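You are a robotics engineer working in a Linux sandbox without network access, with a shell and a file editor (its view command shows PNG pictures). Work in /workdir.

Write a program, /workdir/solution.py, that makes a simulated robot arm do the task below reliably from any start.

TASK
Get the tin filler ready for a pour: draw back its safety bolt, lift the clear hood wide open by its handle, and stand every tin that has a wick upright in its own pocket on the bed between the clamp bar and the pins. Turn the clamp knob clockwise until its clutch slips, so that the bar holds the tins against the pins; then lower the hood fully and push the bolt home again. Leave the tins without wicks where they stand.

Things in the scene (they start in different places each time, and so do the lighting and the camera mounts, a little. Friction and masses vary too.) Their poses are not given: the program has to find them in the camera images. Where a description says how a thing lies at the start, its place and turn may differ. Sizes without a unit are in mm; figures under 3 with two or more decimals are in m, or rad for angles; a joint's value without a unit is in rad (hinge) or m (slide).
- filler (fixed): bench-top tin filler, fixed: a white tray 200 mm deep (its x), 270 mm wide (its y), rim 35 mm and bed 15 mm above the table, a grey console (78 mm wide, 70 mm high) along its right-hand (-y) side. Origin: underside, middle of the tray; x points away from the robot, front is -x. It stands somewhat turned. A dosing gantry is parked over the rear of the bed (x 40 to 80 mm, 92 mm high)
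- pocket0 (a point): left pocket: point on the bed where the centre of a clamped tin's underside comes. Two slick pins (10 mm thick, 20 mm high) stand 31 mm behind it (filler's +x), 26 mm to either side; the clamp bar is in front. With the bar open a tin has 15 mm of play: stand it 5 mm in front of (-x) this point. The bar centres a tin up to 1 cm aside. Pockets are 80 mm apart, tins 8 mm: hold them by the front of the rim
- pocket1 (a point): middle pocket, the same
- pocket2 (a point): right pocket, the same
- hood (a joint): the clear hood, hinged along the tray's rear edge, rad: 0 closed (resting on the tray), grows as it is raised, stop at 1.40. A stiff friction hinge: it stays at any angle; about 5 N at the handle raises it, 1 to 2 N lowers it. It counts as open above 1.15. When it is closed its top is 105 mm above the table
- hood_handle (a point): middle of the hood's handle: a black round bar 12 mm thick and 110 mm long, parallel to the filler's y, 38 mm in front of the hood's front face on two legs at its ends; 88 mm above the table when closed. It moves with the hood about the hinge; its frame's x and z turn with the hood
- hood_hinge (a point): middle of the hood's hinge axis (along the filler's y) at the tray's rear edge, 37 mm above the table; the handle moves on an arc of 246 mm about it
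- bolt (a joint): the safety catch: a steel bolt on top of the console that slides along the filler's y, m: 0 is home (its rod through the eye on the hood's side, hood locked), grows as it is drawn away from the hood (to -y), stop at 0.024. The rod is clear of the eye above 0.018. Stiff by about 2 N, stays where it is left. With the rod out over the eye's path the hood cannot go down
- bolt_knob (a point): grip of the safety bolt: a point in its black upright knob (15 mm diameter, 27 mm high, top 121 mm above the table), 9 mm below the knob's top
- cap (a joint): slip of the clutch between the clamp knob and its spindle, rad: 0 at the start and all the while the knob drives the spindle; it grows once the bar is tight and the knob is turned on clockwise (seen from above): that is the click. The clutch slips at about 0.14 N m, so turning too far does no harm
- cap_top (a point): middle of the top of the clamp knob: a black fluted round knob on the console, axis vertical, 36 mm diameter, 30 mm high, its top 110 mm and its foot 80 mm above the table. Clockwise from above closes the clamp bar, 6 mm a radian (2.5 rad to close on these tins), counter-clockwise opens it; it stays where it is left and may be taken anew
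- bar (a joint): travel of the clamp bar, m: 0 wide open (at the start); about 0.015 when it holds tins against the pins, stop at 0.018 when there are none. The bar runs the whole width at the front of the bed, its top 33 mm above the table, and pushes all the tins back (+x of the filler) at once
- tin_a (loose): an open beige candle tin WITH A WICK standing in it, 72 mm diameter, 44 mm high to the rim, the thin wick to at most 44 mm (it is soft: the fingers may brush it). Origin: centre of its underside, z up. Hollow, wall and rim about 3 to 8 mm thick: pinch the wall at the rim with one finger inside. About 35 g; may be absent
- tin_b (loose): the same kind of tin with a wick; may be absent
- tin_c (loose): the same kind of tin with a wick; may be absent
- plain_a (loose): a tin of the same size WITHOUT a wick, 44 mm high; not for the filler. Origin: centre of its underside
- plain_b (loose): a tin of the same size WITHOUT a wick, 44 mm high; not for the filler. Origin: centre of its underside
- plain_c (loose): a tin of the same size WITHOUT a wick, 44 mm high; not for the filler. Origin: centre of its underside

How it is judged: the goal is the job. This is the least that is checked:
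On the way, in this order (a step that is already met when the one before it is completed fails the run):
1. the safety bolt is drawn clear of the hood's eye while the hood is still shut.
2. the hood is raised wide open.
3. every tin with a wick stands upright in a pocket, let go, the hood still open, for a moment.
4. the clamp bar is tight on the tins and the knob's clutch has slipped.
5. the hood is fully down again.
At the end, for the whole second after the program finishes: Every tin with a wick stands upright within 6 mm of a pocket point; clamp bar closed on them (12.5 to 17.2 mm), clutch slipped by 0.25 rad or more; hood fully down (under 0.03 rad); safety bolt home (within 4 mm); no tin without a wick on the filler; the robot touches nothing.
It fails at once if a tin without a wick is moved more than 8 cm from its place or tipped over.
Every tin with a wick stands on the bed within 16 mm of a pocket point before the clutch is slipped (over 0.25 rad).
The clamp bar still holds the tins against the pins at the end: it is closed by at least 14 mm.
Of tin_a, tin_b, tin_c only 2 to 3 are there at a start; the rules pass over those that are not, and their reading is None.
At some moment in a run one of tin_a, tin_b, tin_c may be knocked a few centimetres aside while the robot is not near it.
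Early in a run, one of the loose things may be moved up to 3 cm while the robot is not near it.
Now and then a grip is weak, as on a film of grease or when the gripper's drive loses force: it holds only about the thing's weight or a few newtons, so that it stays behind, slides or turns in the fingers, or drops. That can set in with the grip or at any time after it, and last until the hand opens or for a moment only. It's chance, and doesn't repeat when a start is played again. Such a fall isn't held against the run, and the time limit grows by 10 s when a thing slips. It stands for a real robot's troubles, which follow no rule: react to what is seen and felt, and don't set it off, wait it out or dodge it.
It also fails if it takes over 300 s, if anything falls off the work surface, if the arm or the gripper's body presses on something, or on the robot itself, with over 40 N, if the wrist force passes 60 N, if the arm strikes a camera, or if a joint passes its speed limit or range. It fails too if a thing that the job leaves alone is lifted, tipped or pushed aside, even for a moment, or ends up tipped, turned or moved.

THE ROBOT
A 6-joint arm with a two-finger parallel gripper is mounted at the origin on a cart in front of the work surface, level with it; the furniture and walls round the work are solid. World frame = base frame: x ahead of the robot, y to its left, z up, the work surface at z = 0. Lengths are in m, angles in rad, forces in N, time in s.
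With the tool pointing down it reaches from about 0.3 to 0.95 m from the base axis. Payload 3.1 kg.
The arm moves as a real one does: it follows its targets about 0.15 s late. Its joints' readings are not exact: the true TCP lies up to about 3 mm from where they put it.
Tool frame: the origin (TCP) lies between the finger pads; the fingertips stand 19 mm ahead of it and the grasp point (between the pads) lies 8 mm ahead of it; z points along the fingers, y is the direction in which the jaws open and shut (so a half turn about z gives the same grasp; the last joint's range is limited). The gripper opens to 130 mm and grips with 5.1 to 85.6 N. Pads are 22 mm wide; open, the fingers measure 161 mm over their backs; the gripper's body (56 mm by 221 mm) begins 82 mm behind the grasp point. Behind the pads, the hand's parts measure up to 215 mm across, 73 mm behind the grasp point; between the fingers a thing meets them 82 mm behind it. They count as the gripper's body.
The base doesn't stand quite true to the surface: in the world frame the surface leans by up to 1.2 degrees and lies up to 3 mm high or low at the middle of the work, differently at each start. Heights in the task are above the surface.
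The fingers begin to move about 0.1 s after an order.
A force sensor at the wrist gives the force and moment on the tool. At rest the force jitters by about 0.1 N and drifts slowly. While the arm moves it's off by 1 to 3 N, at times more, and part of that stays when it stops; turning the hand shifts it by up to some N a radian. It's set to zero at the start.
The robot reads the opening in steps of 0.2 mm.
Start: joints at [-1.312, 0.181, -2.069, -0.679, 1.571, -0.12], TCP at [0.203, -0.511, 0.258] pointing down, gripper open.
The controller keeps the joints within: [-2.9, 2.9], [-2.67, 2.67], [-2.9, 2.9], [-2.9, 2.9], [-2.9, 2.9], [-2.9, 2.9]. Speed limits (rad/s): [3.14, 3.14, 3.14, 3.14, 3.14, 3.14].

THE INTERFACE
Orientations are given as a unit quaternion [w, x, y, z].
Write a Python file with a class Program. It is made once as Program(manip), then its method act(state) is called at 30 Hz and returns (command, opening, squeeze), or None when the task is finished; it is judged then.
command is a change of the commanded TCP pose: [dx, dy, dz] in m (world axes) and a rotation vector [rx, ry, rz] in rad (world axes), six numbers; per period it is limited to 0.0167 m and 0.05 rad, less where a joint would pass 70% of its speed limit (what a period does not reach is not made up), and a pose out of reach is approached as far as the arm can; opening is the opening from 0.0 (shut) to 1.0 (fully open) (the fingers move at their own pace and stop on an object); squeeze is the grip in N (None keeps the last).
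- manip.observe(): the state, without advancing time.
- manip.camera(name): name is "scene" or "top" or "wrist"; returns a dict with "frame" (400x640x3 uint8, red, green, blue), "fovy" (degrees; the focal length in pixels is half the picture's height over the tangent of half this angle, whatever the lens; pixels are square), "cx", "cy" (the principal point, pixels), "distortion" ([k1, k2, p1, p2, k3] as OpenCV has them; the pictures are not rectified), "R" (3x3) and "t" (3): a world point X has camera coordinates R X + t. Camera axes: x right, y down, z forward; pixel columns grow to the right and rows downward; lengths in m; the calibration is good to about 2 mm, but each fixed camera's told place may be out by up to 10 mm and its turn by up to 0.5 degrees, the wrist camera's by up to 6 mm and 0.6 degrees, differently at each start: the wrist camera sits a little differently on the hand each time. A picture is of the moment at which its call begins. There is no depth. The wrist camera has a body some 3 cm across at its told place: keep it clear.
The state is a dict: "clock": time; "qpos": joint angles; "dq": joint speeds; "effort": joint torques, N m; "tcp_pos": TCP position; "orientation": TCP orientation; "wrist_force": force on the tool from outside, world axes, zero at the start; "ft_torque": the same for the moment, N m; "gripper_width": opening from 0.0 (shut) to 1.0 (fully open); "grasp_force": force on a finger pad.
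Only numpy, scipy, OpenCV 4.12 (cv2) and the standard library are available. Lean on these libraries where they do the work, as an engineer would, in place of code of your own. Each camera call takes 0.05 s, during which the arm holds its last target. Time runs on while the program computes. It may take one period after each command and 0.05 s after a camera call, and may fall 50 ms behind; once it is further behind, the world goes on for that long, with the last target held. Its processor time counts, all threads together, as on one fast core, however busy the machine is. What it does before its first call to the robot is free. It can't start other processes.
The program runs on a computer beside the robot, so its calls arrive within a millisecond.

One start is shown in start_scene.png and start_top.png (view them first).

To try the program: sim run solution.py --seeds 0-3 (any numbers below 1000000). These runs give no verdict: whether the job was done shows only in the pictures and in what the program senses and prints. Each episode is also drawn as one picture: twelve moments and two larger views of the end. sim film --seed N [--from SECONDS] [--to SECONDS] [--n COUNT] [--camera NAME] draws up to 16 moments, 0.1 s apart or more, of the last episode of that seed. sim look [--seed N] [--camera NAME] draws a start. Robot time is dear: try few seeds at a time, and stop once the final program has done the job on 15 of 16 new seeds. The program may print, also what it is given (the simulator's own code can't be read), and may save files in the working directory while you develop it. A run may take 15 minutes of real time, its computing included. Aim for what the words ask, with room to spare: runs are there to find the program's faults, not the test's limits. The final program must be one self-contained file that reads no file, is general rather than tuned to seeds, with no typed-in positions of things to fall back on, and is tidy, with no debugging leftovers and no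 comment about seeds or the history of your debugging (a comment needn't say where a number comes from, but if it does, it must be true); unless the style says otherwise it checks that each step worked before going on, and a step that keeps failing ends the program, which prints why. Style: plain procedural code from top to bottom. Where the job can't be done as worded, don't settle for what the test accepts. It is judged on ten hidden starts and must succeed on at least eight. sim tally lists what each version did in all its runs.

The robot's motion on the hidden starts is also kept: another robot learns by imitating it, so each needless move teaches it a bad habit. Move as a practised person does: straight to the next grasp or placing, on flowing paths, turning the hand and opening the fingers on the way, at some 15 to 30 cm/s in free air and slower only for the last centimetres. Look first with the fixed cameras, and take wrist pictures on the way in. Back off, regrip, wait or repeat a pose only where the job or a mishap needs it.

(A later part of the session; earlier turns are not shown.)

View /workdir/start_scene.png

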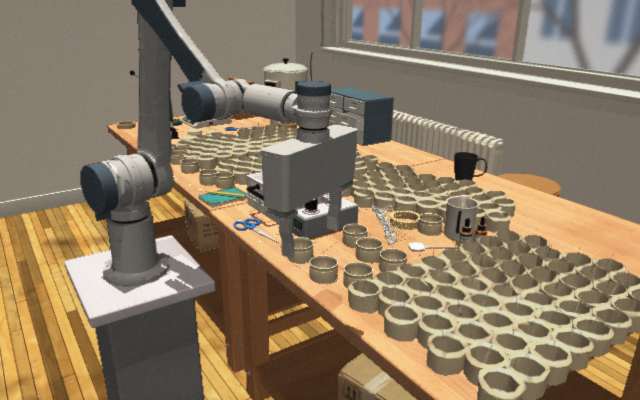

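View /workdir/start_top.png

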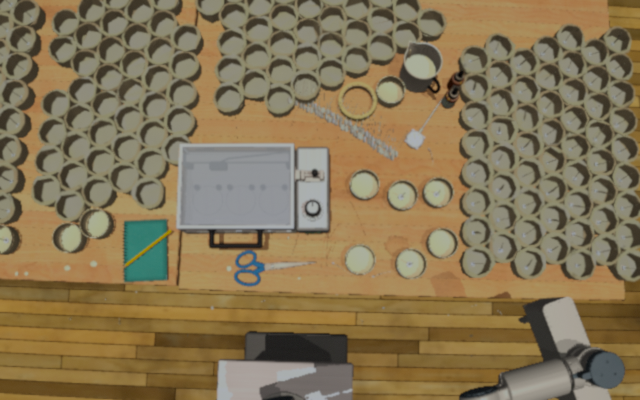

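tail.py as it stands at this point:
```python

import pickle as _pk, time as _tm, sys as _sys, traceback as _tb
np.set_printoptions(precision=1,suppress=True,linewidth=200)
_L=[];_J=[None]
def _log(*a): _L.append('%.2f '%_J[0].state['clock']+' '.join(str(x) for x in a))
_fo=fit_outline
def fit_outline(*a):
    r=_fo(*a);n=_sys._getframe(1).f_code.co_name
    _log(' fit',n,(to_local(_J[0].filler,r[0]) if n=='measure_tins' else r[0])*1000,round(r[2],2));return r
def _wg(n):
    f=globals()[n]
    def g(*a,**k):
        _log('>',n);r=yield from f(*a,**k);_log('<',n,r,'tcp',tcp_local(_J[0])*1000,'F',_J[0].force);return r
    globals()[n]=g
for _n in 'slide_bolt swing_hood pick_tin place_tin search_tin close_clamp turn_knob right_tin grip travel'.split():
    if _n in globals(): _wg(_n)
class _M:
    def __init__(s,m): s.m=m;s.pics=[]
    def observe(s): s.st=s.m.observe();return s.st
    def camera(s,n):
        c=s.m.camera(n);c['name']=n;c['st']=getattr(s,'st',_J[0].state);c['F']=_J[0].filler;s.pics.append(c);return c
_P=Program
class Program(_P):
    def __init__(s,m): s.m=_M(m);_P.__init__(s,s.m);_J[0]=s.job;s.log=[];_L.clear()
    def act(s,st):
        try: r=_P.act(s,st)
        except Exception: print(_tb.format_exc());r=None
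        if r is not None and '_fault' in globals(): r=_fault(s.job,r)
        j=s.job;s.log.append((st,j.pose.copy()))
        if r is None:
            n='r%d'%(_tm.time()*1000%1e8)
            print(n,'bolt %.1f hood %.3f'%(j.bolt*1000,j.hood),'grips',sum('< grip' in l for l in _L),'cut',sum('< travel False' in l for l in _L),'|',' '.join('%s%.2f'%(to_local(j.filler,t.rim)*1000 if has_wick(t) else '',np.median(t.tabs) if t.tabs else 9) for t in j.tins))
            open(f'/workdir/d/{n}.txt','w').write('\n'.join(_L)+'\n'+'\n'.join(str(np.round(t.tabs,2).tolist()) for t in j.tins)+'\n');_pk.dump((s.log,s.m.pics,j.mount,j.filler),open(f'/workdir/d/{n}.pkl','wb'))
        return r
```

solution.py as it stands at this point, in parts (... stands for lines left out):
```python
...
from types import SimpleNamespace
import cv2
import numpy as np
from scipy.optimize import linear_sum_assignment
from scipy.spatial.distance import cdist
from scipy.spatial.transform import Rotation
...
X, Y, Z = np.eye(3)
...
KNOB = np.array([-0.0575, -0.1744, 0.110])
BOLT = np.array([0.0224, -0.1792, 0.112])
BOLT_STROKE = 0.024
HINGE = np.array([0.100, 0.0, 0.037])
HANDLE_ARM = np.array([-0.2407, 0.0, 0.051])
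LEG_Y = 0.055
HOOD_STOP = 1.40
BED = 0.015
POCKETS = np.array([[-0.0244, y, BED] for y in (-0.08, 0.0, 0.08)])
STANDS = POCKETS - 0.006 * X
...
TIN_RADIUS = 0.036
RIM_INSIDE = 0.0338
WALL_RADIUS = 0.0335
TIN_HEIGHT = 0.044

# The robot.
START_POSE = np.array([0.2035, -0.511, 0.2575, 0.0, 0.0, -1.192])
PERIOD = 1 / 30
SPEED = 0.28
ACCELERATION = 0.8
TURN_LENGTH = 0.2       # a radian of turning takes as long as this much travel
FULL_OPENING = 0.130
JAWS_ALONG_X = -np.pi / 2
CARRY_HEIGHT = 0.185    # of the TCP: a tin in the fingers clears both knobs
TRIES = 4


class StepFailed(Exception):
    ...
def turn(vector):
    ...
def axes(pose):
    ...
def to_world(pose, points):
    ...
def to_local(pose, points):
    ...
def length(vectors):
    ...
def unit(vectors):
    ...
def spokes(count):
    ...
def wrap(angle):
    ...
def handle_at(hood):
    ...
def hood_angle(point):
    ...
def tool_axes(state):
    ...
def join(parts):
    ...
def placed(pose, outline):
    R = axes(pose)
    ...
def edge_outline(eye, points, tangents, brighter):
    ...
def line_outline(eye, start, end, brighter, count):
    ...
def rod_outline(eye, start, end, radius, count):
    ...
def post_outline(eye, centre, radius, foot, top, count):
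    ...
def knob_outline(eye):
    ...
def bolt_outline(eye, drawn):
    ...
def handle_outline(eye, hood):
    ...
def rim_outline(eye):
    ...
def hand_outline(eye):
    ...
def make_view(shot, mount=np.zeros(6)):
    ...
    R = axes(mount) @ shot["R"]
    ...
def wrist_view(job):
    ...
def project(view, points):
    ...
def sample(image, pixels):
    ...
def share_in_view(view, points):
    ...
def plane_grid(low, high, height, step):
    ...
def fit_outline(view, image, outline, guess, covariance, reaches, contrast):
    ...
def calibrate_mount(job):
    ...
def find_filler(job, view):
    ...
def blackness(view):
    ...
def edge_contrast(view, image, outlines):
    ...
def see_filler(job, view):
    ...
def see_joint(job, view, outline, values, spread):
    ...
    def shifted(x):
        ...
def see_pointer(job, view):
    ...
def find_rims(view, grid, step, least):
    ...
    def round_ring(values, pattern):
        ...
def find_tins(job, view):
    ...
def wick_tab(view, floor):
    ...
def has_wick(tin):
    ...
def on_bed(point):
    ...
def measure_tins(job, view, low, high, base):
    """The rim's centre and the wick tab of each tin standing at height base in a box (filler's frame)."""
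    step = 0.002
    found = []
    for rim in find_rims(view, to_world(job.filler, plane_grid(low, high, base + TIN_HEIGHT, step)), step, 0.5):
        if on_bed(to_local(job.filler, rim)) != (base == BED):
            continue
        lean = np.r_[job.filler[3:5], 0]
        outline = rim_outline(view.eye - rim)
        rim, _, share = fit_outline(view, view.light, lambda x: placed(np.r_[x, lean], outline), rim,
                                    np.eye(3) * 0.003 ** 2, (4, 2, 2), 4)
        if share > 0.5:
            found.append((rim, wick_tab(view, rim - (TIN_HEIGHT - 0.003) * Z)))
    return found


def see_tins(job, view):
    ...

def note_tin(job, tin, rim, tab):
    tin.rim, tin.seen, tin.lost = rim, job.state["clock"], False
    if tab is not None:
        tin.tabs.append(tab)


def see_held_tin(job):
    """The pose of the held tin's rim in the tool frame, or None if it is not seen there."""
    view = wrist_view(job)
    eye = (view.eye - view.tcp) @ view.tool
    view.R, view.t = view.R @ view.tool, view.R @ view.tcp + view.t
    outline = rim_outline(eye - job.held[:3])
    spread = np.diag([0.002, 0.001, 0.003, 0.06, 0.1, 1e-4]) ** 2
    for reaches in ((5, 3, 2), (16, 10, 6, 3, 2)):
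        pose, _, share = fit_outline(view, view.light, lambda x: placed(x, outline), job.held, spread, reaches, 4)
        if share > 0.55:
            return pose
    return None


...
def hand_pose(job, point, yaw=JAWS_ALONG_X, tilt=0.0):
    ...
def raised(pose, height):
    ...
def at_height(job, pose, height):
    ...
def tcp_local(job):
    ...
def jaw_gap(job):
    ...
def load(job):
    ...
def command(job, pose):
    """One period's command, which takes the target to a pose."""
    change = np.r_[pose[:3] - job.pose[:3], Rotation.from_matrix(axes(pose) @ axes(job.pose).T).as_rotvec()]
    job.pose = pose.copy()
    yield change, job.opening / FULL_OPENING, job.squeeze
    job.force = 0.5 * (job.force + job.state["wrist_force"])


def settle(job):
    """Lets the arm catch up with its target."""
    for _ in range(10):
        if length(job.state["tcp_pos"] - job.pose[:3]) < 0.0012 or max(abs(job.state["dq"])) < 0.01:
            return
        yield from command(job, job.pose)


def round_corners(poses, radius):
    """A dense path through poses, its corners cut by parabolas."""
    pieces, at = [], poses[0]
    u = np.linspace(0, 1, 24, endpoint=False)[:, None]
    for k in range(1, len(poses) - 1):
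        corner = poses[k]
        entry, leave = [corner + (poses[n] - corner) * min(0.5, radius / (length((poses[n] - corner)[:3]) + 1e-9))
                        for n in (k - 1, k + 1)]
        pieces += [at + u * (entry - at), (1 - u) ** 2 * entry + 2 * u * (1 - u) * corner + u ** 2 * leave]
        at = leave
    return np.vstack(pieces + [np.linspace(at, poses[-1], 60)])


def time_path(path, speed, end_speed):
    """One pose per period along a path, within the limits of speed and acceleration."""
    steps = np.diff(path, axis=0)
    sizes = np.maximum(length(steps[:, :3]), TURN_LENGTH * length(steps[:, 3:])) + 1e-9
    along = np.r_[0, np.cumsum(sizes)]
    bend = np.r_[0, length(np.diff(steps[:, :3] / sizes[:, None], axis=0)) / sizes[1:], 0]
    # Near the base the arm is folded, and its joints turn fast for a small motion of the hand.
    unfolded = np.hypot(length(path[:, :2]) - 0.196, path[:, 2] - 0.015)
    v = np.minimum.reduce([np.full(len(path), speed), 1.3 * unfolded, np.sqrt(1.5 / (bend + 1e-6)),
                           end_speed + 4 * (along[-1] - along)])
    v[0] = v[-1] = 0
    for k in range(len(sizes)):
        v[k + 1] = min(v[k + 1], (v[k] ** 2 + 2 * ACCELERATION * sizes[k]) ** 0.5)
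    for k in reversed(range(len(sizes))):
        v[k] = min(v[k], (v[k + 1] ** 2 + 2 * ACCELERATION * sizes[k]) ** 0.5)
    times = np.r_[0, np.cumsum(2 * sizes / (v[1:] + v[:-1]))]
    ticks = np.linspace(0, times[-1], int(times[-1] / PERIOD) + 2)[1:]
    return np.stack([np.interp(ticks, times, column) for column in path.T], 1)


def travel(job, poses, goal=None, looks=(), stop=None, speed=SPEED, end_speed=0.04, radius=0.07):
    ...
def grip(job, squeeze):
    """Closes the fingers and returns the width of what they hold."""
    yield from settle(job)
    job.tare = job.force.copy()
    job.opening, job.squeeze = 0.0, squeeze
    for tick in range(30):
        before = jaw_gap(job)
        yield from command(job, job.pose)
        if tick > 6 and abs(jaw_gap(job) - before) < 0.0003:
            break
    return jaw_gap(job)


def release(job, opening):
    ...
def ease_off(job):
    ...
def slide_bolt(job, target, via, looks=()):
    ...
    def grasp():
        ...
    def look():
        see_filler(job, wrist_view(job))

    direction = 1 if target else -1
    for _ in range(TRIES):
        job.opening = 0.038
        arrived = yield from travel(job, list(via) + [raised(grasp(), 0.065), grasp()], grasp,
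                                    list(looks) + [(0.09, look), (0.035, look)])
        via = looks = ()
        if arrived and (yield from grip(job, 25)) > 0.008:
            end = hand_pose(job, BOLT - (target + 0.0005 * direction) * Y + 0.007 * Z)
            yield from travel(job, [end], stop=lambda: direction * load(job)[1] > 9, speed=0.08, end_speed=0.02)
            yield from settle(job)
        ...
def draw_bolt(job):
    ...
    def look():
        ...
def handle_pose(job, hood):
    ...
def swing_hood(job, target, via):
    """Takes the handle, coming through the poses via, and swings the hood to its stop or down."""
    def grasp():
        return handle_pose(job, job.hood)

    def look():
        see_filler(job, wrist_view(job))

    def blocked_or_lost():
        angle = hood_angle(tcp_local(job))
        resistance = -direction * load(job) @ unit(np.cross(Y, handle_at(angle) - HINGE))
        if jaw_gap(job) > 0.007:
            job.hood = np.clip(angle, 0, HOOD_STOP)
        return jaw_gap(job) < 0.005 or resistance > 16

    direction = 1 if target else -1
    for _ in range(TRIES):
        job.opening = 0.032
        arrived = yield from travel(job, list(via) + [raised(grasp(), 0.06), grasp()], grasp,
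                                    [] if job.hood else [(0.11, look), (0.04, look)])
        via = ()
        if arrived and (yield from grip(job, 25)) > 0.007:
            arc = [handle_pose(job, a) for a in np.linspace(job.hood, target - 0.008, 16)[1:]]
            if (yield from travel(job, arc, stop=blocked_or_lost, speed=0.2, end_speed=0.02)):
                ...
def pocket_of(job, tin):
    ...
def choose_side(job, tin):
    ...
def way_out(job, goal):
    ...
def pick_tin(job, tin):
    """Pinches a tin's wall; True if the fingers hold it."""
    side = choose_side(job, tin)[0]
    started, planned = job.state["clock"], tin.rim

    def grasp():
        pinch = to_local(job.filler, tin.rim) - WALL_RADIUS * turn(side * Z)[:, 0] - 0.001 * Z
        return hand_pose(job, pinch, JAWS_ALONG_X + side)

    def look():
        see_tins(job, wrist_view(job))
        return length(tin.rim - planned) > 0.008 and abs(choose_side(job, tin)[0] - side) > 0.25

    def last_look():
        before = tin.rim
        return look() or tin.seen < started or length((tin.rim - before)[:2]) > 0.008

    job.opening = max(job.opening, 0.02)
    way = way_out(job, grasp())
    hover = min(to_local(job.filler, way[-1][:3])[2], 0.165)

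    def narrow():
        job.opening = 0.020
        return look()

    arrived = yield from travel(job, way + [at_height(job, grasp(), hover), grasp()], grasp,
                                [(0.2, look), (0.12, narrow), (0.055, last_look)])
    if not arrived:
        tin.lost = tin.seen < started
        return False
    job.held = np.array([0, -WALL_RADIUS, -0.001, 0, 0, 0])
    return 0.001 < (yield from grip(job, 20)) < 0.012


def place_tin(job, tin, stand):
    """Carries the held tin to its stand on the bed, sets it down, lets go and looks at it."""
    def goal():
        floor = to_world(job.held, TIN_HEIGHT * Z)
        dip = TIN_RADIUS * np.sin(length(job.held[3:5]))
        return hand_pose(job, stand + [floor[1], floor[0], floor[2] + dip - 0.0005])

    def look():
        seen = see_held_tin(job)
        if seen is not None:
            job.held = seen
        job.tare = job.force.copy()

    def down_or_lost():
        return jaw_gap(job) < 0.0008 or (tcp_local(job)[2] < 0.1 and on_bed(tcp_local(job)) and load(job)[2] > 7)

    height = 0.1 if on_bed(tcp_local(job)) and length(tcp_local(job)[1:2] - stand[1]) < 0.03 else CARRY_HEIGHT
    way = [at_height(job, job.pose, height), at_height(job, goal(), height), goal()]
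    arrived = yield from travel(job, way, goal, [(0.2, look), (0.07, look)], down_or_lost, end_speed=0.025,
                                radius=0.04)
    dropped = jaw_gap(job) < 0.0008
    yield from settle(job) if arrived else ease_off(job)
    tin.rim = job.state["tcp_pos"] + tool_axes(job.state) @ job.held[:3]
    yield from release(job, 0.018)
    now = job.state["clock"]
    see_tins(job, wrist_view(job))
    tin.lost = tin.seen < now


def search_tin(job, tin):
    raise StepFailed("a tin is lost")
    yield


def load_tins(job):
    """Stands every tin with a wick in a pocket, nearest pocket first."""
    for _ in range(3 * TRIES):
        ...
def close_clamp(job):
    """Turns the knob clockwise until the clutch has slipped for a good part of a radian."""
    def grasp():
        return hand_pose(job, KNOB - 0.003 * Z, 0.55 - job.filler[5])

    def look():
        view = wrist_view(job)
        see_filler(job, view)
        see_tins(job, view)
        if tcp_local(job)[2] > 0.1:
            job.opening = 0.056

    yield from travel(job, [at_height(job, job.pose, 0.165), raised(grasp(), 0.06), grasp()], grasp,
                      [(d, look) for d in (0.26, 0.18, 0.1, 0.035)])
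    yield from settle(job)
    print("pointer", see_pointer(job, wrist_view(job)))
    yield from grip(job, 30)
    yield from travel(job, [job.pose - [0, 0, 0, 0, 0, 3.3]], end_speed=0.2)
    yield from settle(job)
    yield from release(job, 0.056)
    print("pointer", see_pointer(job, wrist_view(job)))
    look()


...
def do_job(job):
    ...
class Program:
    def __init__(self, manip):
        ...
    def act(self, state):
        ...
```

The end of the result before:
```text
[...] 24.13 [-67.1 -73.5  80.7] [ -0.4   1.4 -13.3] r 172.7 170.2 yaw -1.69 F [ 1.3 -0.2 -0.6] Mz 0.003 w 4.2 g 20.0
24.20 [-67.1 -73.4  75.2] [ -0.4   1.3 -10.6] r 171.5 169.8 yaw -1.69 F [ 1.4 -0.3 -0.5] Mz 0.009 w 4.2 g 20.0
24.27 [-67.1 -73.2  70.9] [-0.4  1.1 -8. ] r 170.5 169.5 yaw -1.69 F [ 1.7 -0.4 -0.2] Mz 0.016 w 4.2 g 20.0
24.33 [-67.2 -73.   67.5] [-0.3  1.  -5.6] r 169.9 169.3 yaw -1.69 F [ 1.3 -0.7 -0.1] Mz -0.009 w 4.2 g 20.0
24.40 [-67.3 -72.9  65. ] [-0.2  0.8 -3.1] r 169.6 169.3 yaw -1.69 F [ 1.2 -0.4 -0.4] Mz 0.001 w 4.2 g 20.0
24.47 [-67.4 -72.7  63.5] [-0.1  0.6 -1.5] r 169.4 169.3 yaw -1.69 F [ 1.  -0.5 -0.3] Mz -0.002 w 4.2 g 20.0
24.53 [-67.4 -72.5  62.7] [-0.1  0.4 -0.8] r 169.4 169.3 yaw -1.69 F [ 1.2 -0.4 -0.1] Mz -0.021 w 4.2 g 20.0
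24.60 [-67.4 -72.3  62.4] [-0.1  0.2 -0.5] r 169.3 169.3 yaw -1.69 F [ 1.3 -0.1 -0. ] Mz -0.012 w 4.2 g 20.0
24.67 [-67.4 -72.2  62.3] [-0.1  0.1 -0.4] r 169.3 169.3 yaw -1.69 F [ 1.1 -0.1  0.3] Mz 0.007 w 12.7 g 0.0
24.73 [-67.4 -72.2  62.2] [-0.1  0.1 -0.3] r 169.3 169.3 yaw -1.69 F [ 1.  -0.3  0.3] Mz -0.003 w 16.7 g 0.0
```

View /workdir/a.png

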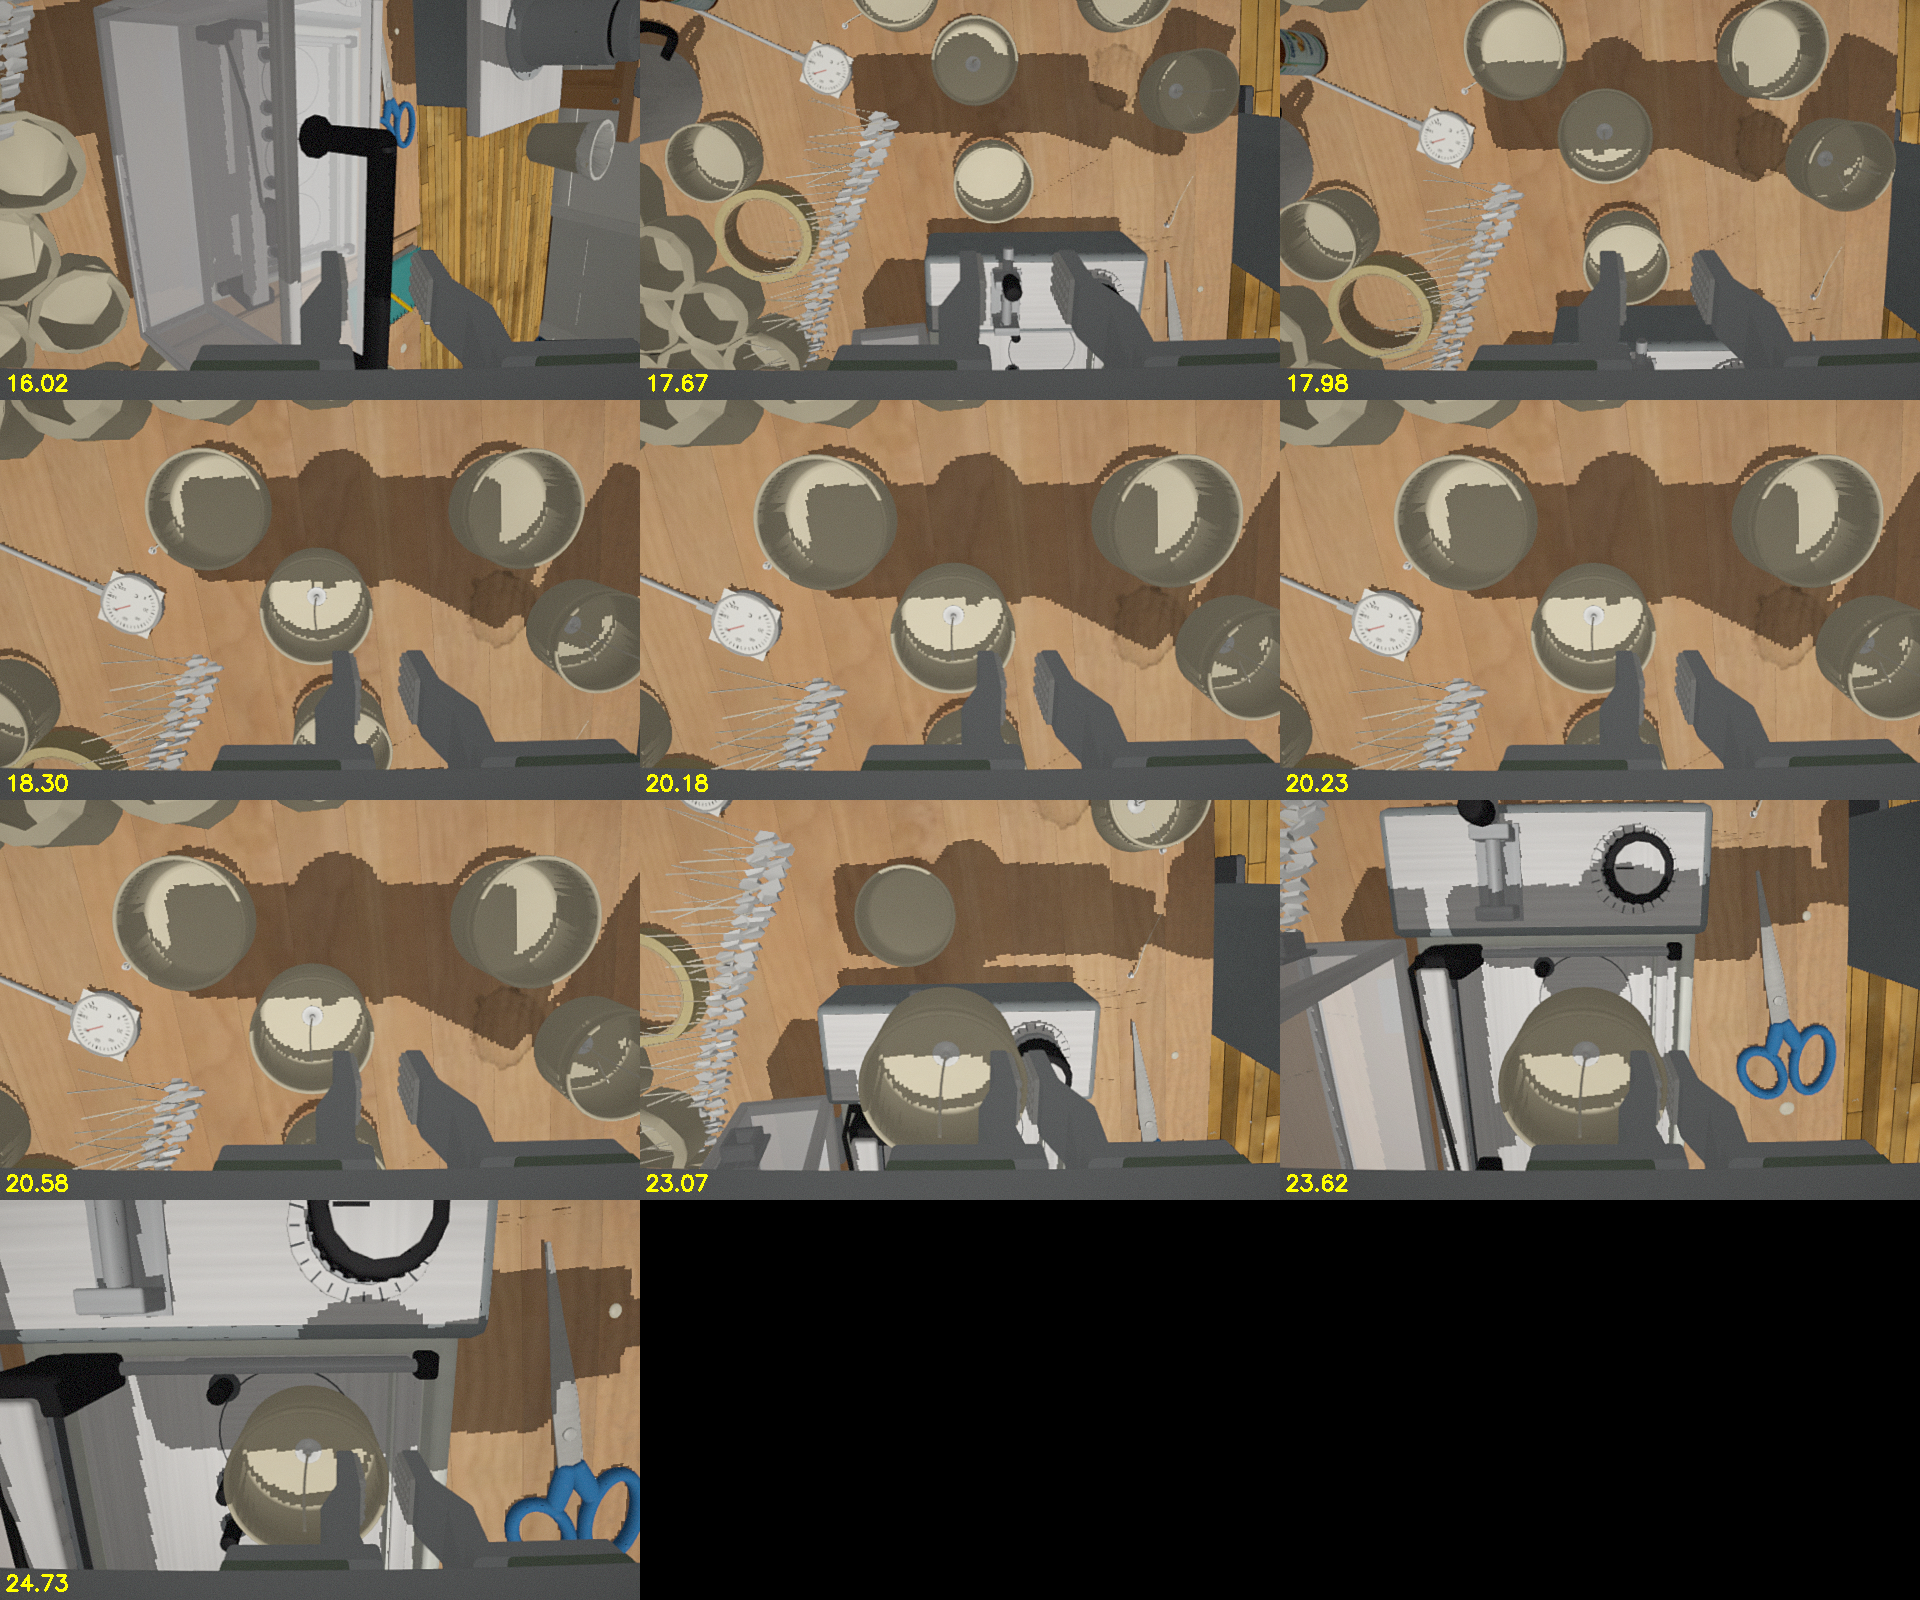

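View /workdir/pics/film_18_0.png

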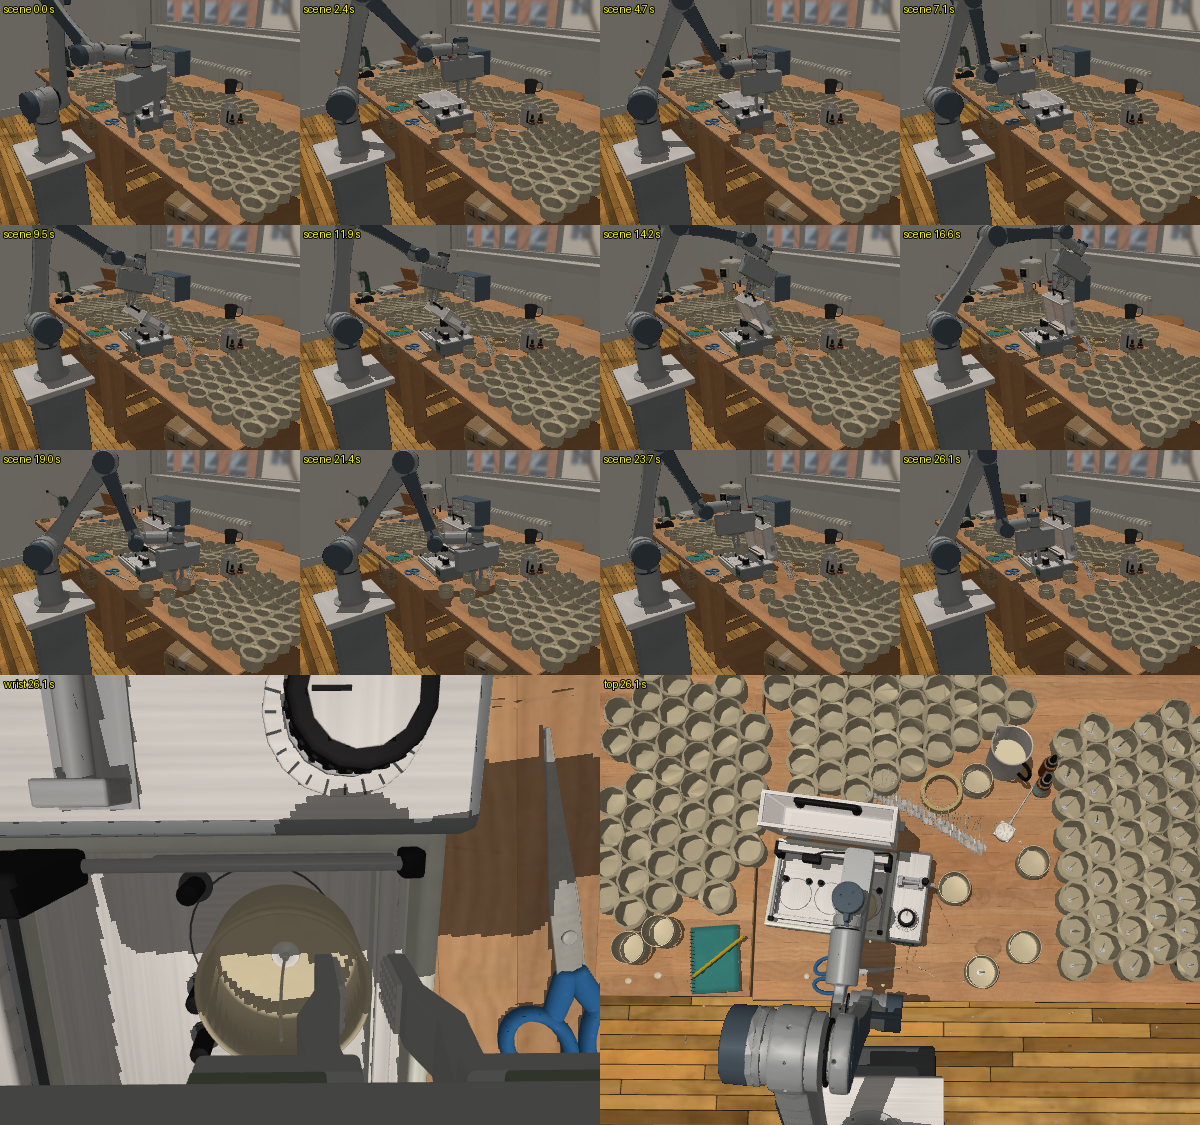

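```bash
cd /workdir; cat > ed.py <<'E'
import re
s=open('solution.py').read()
def R(a,b):
    global s
    assert s.count(a)==1,(s.count(a),a);s=s.replace(a,b)
def D(name,b):
    global s
    m=re.search(r'^def %s\(.*?(?=\n\n\n)'%name,s,re.S|re.M);s=s[:m.start()]+b.strip('\n')+s[m.end():]
def W(): open('solution.py','w').write(s)
E
python3 - <<'E'
from ed import *
R("    return np.vstack(pieces + [np.linspace(at, poses[-1], 60)])","""    path = np.vstack(pieces + [np.linspace(at, poses[-1], 60)])
    return path[np.r_[True, length(np.diff(path, axis=0)) > 1e-9]]""")
R("length(np.diff(steps[:, :3] / sizes[:, None], axis=0)) / sizes[1:], 0]","2 * length(np.diff(steps[:, :3] / sizes[:, None], axis=0)) / (sizes[1:] + sizes[:-1]), 0]")
D('travel','''
def travel(job, poses, goal=None, looks=(), stop=None, give=None, speed=SPEED, end_speed=0.04, radius=0.07):
    """Moves through poses in one flowing motion; False if it was cut short.

    looks are (distance from the end, function) pairs, each called once on the way; after each the
    rest of the path is eased over to goal(). A look that returns True ends the motion, as do stop()
    and a hard push. The path yields to the part of the force that give() returns (filler's axes).
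    """
    path = time_path(round_corners([job.pose] + list(poses), radius), speed, end_speed)
    left = np.r_[np.cumsum(length(np.diff(path[:, :3], axis=0))[::-1])[::-1], 0]
    due = {int(np.argmax(left <= distance)): look for distance, look in looks}
    hard_push = max(35 if give else 15, length(job.force) + 5)
    for k in range(len(path)):
        if k in due:
            if due[k]():
                return False
            if goal:
                shift = goal() - path[-1]
                ticks = max(min(12, len(path) - k), int(length(shift[:3]) / 0.003))
                u = np.minimum(np.arange(1, len(path) - k + 1) / ticks, 1)[:, None]
                path[k:] += u * u * (3 - 2 * u) * shift
        if give:
            path[k:, :3] += COMPLIANCE * PERIOD * axes(job.filler) @ give()
        yield from command(job, path[k])
        if (stop and stop()) or length(job.force) > hard_push:
            return False
    return True
''')
R("FULL_OPENING = 0.130","COMPLIANCE = 0.0003     # m/s of yielding for each newton across a guided motion\nFULL_OPENING = 0.130")
R("def settle(job):","def settle(job, within=0.0012):");R("job.pose[:3]) < 0.0012 or","job.pose[:3]) < within or")
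R("    yield from settle(job)\n    job.tare","    yield from settle(job, 0.004)\n    job.tare")
R("stop=lambda: direction * load(job)[1] > 9, speed=0.08, end_speed=0.02)","stop=lambda: direction * load(job)[1] > 10,\n                              give=lambda: load(job) * (1, 0, 1), speed=0.08, end_speed=0.02)")
R("(yield from grip(job, 25)) > 0.008","(yield from grip(job, 12)) > 0.008")
R("(yield from grip(job, 25)) > 0.007","(yield from grip(job, 14)) > 0.007")
R("""    def blocked_or_lost():
        angle = hood_angle(tcp_local(job))
        resistance = -direction * load(job) @ unit(np.cross(Y, handle_at(angle) - HINGE))
        if jaw_gap(job) > 0.007:
            job.hood = np.clip(angle, 0, HOOD_STOP)
        return jaw_gap(job) < 0.005 or resistance > 16
""","""    def opening_way():
        return unit(np.cross(Y, tcp_local(job) - HINGE))

    def side_load():
        return load(job) - opening_way() * (load(job) @ opening_way())

    def blocked_or_lost():
        if jaw_gap(job) > 0.007:
            job.hood = np.clip(hood_angle(tcp_local(job)), 0, HOOD_STOP)
        return jaw_gap(job) < 0.005 or -direction * load(job) @ opening_way() > 18
""")
R("stop=blocked_or_lost, speed=0.2,","stop=blocked_or_lost, give=side_load, speed=0.18,")
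D('see_held_tin','''
def fit_rim(view, rim, lean, spread, reaches):
    """The centre of a tin's rim, from a guess and its uncertainty, or None if no rim is there."""
    outline = rim_outline(view.eye - rim)
    rim, _, share = fit_outline(view, view.light, lambda x: placed(np.r_[x, lean, 0], outline), rim,
                                np.diag(spread) ** 2, reaches, 4)
    return rim if share > 0.5 else None


def see_tin_in_hand(job, slid):
    """Where the rim of the tin between the fingers is, in the tool frame, or None if it is not seen."""
    view = wrist_view(job)
    rim = fit_rim(view, view.tcp + view.tool @ job.held, job.pose[3:5], (0.002, 0.002, 0.006 if slid else 0.0003),
                  (16, 10, 6, 3, 2) if slid else (9, 5, 3, 2))
    return None if rim is None else (rim - view.tcp) @ view.tool
''')
R("""        lean = np.r_[job.filler[3:5], 0]
        outline = rim_outline(view.eye - rim)
        rim, _, share = fit_outline(view, view.light, lambda x: placed(np.r_[x, lean], outline), rim,
                                    np.eye(3) * 0.003 ** 2, (4, 2, 2), 4)
        if share > 0.5:
""","""        rim = fit_rim(view, rim, job.filler[3:5], (0.004, 0.004, 0.002), (4, 2, 2))
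        if rim is not None:
""")
R("np.array([0, -WALL_RADIUS, -0.001, 0, 0, 0])","np.array([0, -WALL_RADIUS, -0.001])");R("(yield from grip(job, 20))","(yield from grip(job, 15))")
D('place_tin','''
def place_tin(job, tin, stand):
    """Carries the held tin to its stand on the bed, sets it down, lets go and looks at it."""
    slid = False

    def goal():
        return hand_pose(job, stand + job.held[[1, 0, 2]] + TIN_HEIGHT * Z)

    def look():
        seen = see_tin_in_hand(job, slid)
        if seen is not None:
            job.held = seen
        job.tare = job.force.copy()

    def down_or_lost():
        nonlocal slid
        slid = slid or job.state["grasp_force"] < 0.4 * job.squeeze
        return jaw_gap(job) < 0.0008 or (length(tcp_local(job) - stand) < 0.09 and load(job)[2] > 5)

    height = 0.1 if on_bed(tcp_local(job)) and abs(tcp_local(job)[1] - stand[1]) < 0.03 else CARRY_HEIGHT
    way = [at_height(job, job.pose, height), at_height(job, goal(), height), goal()]
    arrived = yield from travel(job, way, goal, [(0.09, look)], down_or_lost, end_speed=0.025, radius=0.04)
    dropped = jaw_gap(job) < 0.0008
    yield from settle(job) if arrived or dropped else ease_off(job)
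    yield from release(job, 0.018)
    seen = None if dropped else see_tin_in_hand(job, slid)
    tin.rim = job.state["tcp_pos"] + tool_axes(job.state) @ (job.held if seen is None else seen)
    if seen is None:
        now = job.state["clock"]
        see_tins(job, wrist_view(job))
        tin.lost = tin.seen < now
''')
R("[0, 0, 0, 0, 0, 3.3]], end_speed=0.2)","[0, 0, 0, 0, 0, 3.3]], give=lambda: load(job), end_speed=0.2)")
R("grip(job, 30)","grip(job, 20)")
W()
E
sed -i "s/n=='measure_tins'/n=='fit_rim'/" tail.py; time ./go 0-1; for f in $(ls -t d/r*.txt|head -2); do grep -v '> ' $f; done
```

```text
seed 0: stopped at 32.82 s: the force at the wrist passed 60 N (32.82 s)
  peaks : {'wrist_N': 63.18, 'joint_speed': 0.58}
    pointer 6.213372137099814
    pointer 2.9321531433504737
seed 1: stopped at 33.64 s: the force at the wrist passed 60 N (33.64 s)
  peaks : {'wrist_N': 63.15, 'joint_speed': 0.64}
    pointer 6.213372137099814
    pointer 2.9321531433504737
seed 0 drawn, picture: /workdir/pics/film_20_0.png
seed 1 drawn, picture: /workdir/pics/film_20_1.png
2 run
0.00  fit find_filler [ 570.4   89.3    0.     0.     0.  -131.1] 0.95
0.00  fit calibrate_mount [ 3.1  3.1 -0.9 -0.9 -1.1 -6.1] 0.94
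1.33  fit measure_tins [-150.8 -350.6   42.7] 0.67
1.33  fit measure_tins [ -83.4 -437.2   41.8] 0.67
1.33  fit measure_tins [  23.1 -272.1   42.1] 0.7
1.33  fit measure_tins [  42.9 -371.7   41.6] 0.82
1.33  fit measure_tins [ 109.5 -434.5   40.6] 0.83
1.68  fit measure_tins [-149.8 -351.3   42.5] 0.76
1.68  fit measure_tins [ -82.4 -438.    42. ] 0.83
1.68  fit measure_tins [  25.3 -272.6   43. ] 0.54
1.68  fit measure_tins [  43.3 -372.9   41.5] 0.75
1.68  fit measure_tins [ 109.9 -435.5   40.2] 0.9
2.03  fit measure_tins [-148.8 -352.3   42.8] 0.58
2.03  fit measure_tins [ -81.5 -437.8   41.6] 0.66
2.03  fit measure_tins [  25.3 -268.5   42.7] 0.6
2.03  fit measure_tins [  43.7 -373.7   42.5] 0.75
2.03  fit measure_tins [ 110.3 -436.    40.2] 0.83
2.63  fit see_filler [ 562.    89.9    1.9    5.1    4.4 -122.3] 1.0
3.12 < travel True tcp [  23.4 -176.9  125.4] F [ 1.4 -0.5 -0.2]
3.62 < grip 0.014258321828501305 tcp [  22.6 -178.9  119.2] F [ 3.  -0.4 -1.7]
4.18 < travel True tcp [  22.3 -200.   119.1] F [ 8.9  0.2 -1.5]
4.58  fit see_joint [24.3  0.  -0.  -0.2] 1.0
4.58 < slide_bolt None tcp [  21.4 -205.1  118.6] F [ 1.7 -0.7  0. ]
5.70  fit see_filler [ 562.3   91.1    1.5    6.3    8.  -120. ] 1.0
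6.02  fit see_filler [ 561.7   92.2    2.6   11.4    8.3 -118.9] 1.0
6.53 < travel True tcp [-139.3   -0.6  100.3] F [ 0.8 -0.9 -0.1]
7.07 < grip 0.011406657462801045 tcp [-140.5   -0.1   93.3] F [ 2.8 -0.6 -0.5]
9.77 < travel False tcp [-50.2  -0.7 237.3] F [-21.8  -3.9  17.9]
10.17  fit see_joint [714.7   0.8   0.2  -1. ] 1.0
11.38 < travel True tcp [-44.6  -0.9 245.8] F [ 0.8 -0.7 -0.6]
11.88 < grip 0.011406657462801045 tcp [-45.9  -0.2 237.1] F [  9.1   0.3 -11.2]
15.45 < travel True tcp [106.7  -1.3 287.7] F [ -4.   -6.6 -14.2]
16.02  fit see_joint [1384.2   -0.2   -1.2   -1.1] 1.0
16.02 < swing_hood None tcp [111.4   3.8 290.4] F [ 0.6  1.6 -1.1]
17.67  fit measure_tins [-141.2 -351.7   48.1] 0.57
17.67  fit measure_tins [  31.3 -270.8   42.2] 0.67
17.67  fit measure_tins [  48.8 -375.8   41.5] 0.85
17.98  fit measure_tins [-141.6 -352.2   46.9] 0.67
17.98  fit measure_tins [ -79.  -439.2   40.9] 0.77
17.98  fit measure_tins [  30.6 -275.1   45.4] 0.47
17.98  fit measure_tins [  48.1 -376.3   43.7] 0.85
17.98  fit measure_tins [ 113.5 -439.4   43.1] 0.75
18.30  fit measure_tins [-145.3 -352.8   42.3] 0.72
18.30  fit measure_tins [ -79.8 -439.3   40.7] 0.8
18.30  fit measure_tins [  47.5 -376.7   43.9] 0.79
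18.30  fit measure_tins [ 113.1 -439.6   43.2] 0.8
18.85 < travel True tcp [  15.9 -376.1   50.7] F [ 1.2 -0.1 -0.2]
19.35 < grip 0.005045252339315846 tcp [  14.4 -376.7   43.3] F [ 1.1 -0.5  0.6]
19.35 < pick_tin True tcp [  14.4 -376.7   43.3] F [ 1.1 -0.5  0.6]
19.82 < travel False tcp [  12.2 -375.9   85. ] F [ 0.9 -0.8 -0.7]
20.18  fit measure_tins [ -79.8 -439.3   40.9] 0.8
20.18  fit measure_tins [  43.3 -376.4   44. ] 0.72
20.18  fit measure_tins [ 112.9 -439.6   43.4] 0.8
20.18 < place_tin None tcp [  13.4 -376.4  108.2] F [ 1.3 -0.5  0.1]
20.18  fit measure_tins [-144.7 -353.6   43.5] 0.71
20.18  fit measure_tins [ -79.7 -439.3   41. ] 0.82
20.18  fit measure_tins [  43.3 -376.3   43.7] 0.72
20.18  fit measure_tins [ 112.8 -439.6   43.6] 0.77
20.58  fit measure_tins [-144.9 -353.4   43.3] 0.69
20.58  fit measure_tins [ -79.7 -439.3   41.1] 0.8
20.58  fit measure_tins [  43.3 -376.3   43.7] 0.71
20.58  fit measure_tins [ 112.9 -439.6   43.4] 0.77
21.20 < travel True tcp [   9.8 -376.4   49. ] F [ 1.5 -0.6  0.1]
21.63 < grip 0.004167817149869613 tcp [  10.  -376.5   43.1] F [ 1.4 -0.3  0.7]
21.63 < pick_tin True tcp [  10.  -376.5   43.1] F [ 1.4 -0.3  0.7]
23.07  fit see_held_tin [  1.9 -34.   -1.5  44.9 101.7  -0. ] 0.84
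23.62  fit see_held_tin [  2.2 -34.2  -1.4  66.5 130.9  -0. ] 0.78
24.37 < travel True tcp [-67.2 -72.9  66.1] F [ 1.2 -0.6 -0.3]
24.73 < place_tin None tcp [-67.4 -72.2  62.2] F [ 1.  -0.3  0.2]
[0.1599999964237213, 0.1599999964237213, 0.1899999976158142, 0.20000000298023224]
[0.0, -0.0, -0.0, -0.0, -0.009999999776482582, -0.03999999910593033, -0.03999999910593033, -0.03999999910593033]
[0.0]
[0.1599999964237213, 0.1599999964237213, 0.1899999976158142, 0.20000000298023224, 0.20000000298023224, 0.15000000596046448, 0.15000000596046448, 0.15000000596046448, 0.15000000596046448]
[0.0, -0.0, 0.0, 0.0, -0.0, -0.0, -0.0, -0.0]

real	1m17.014s
user	0m0.044s
sys	0m0.015s
```

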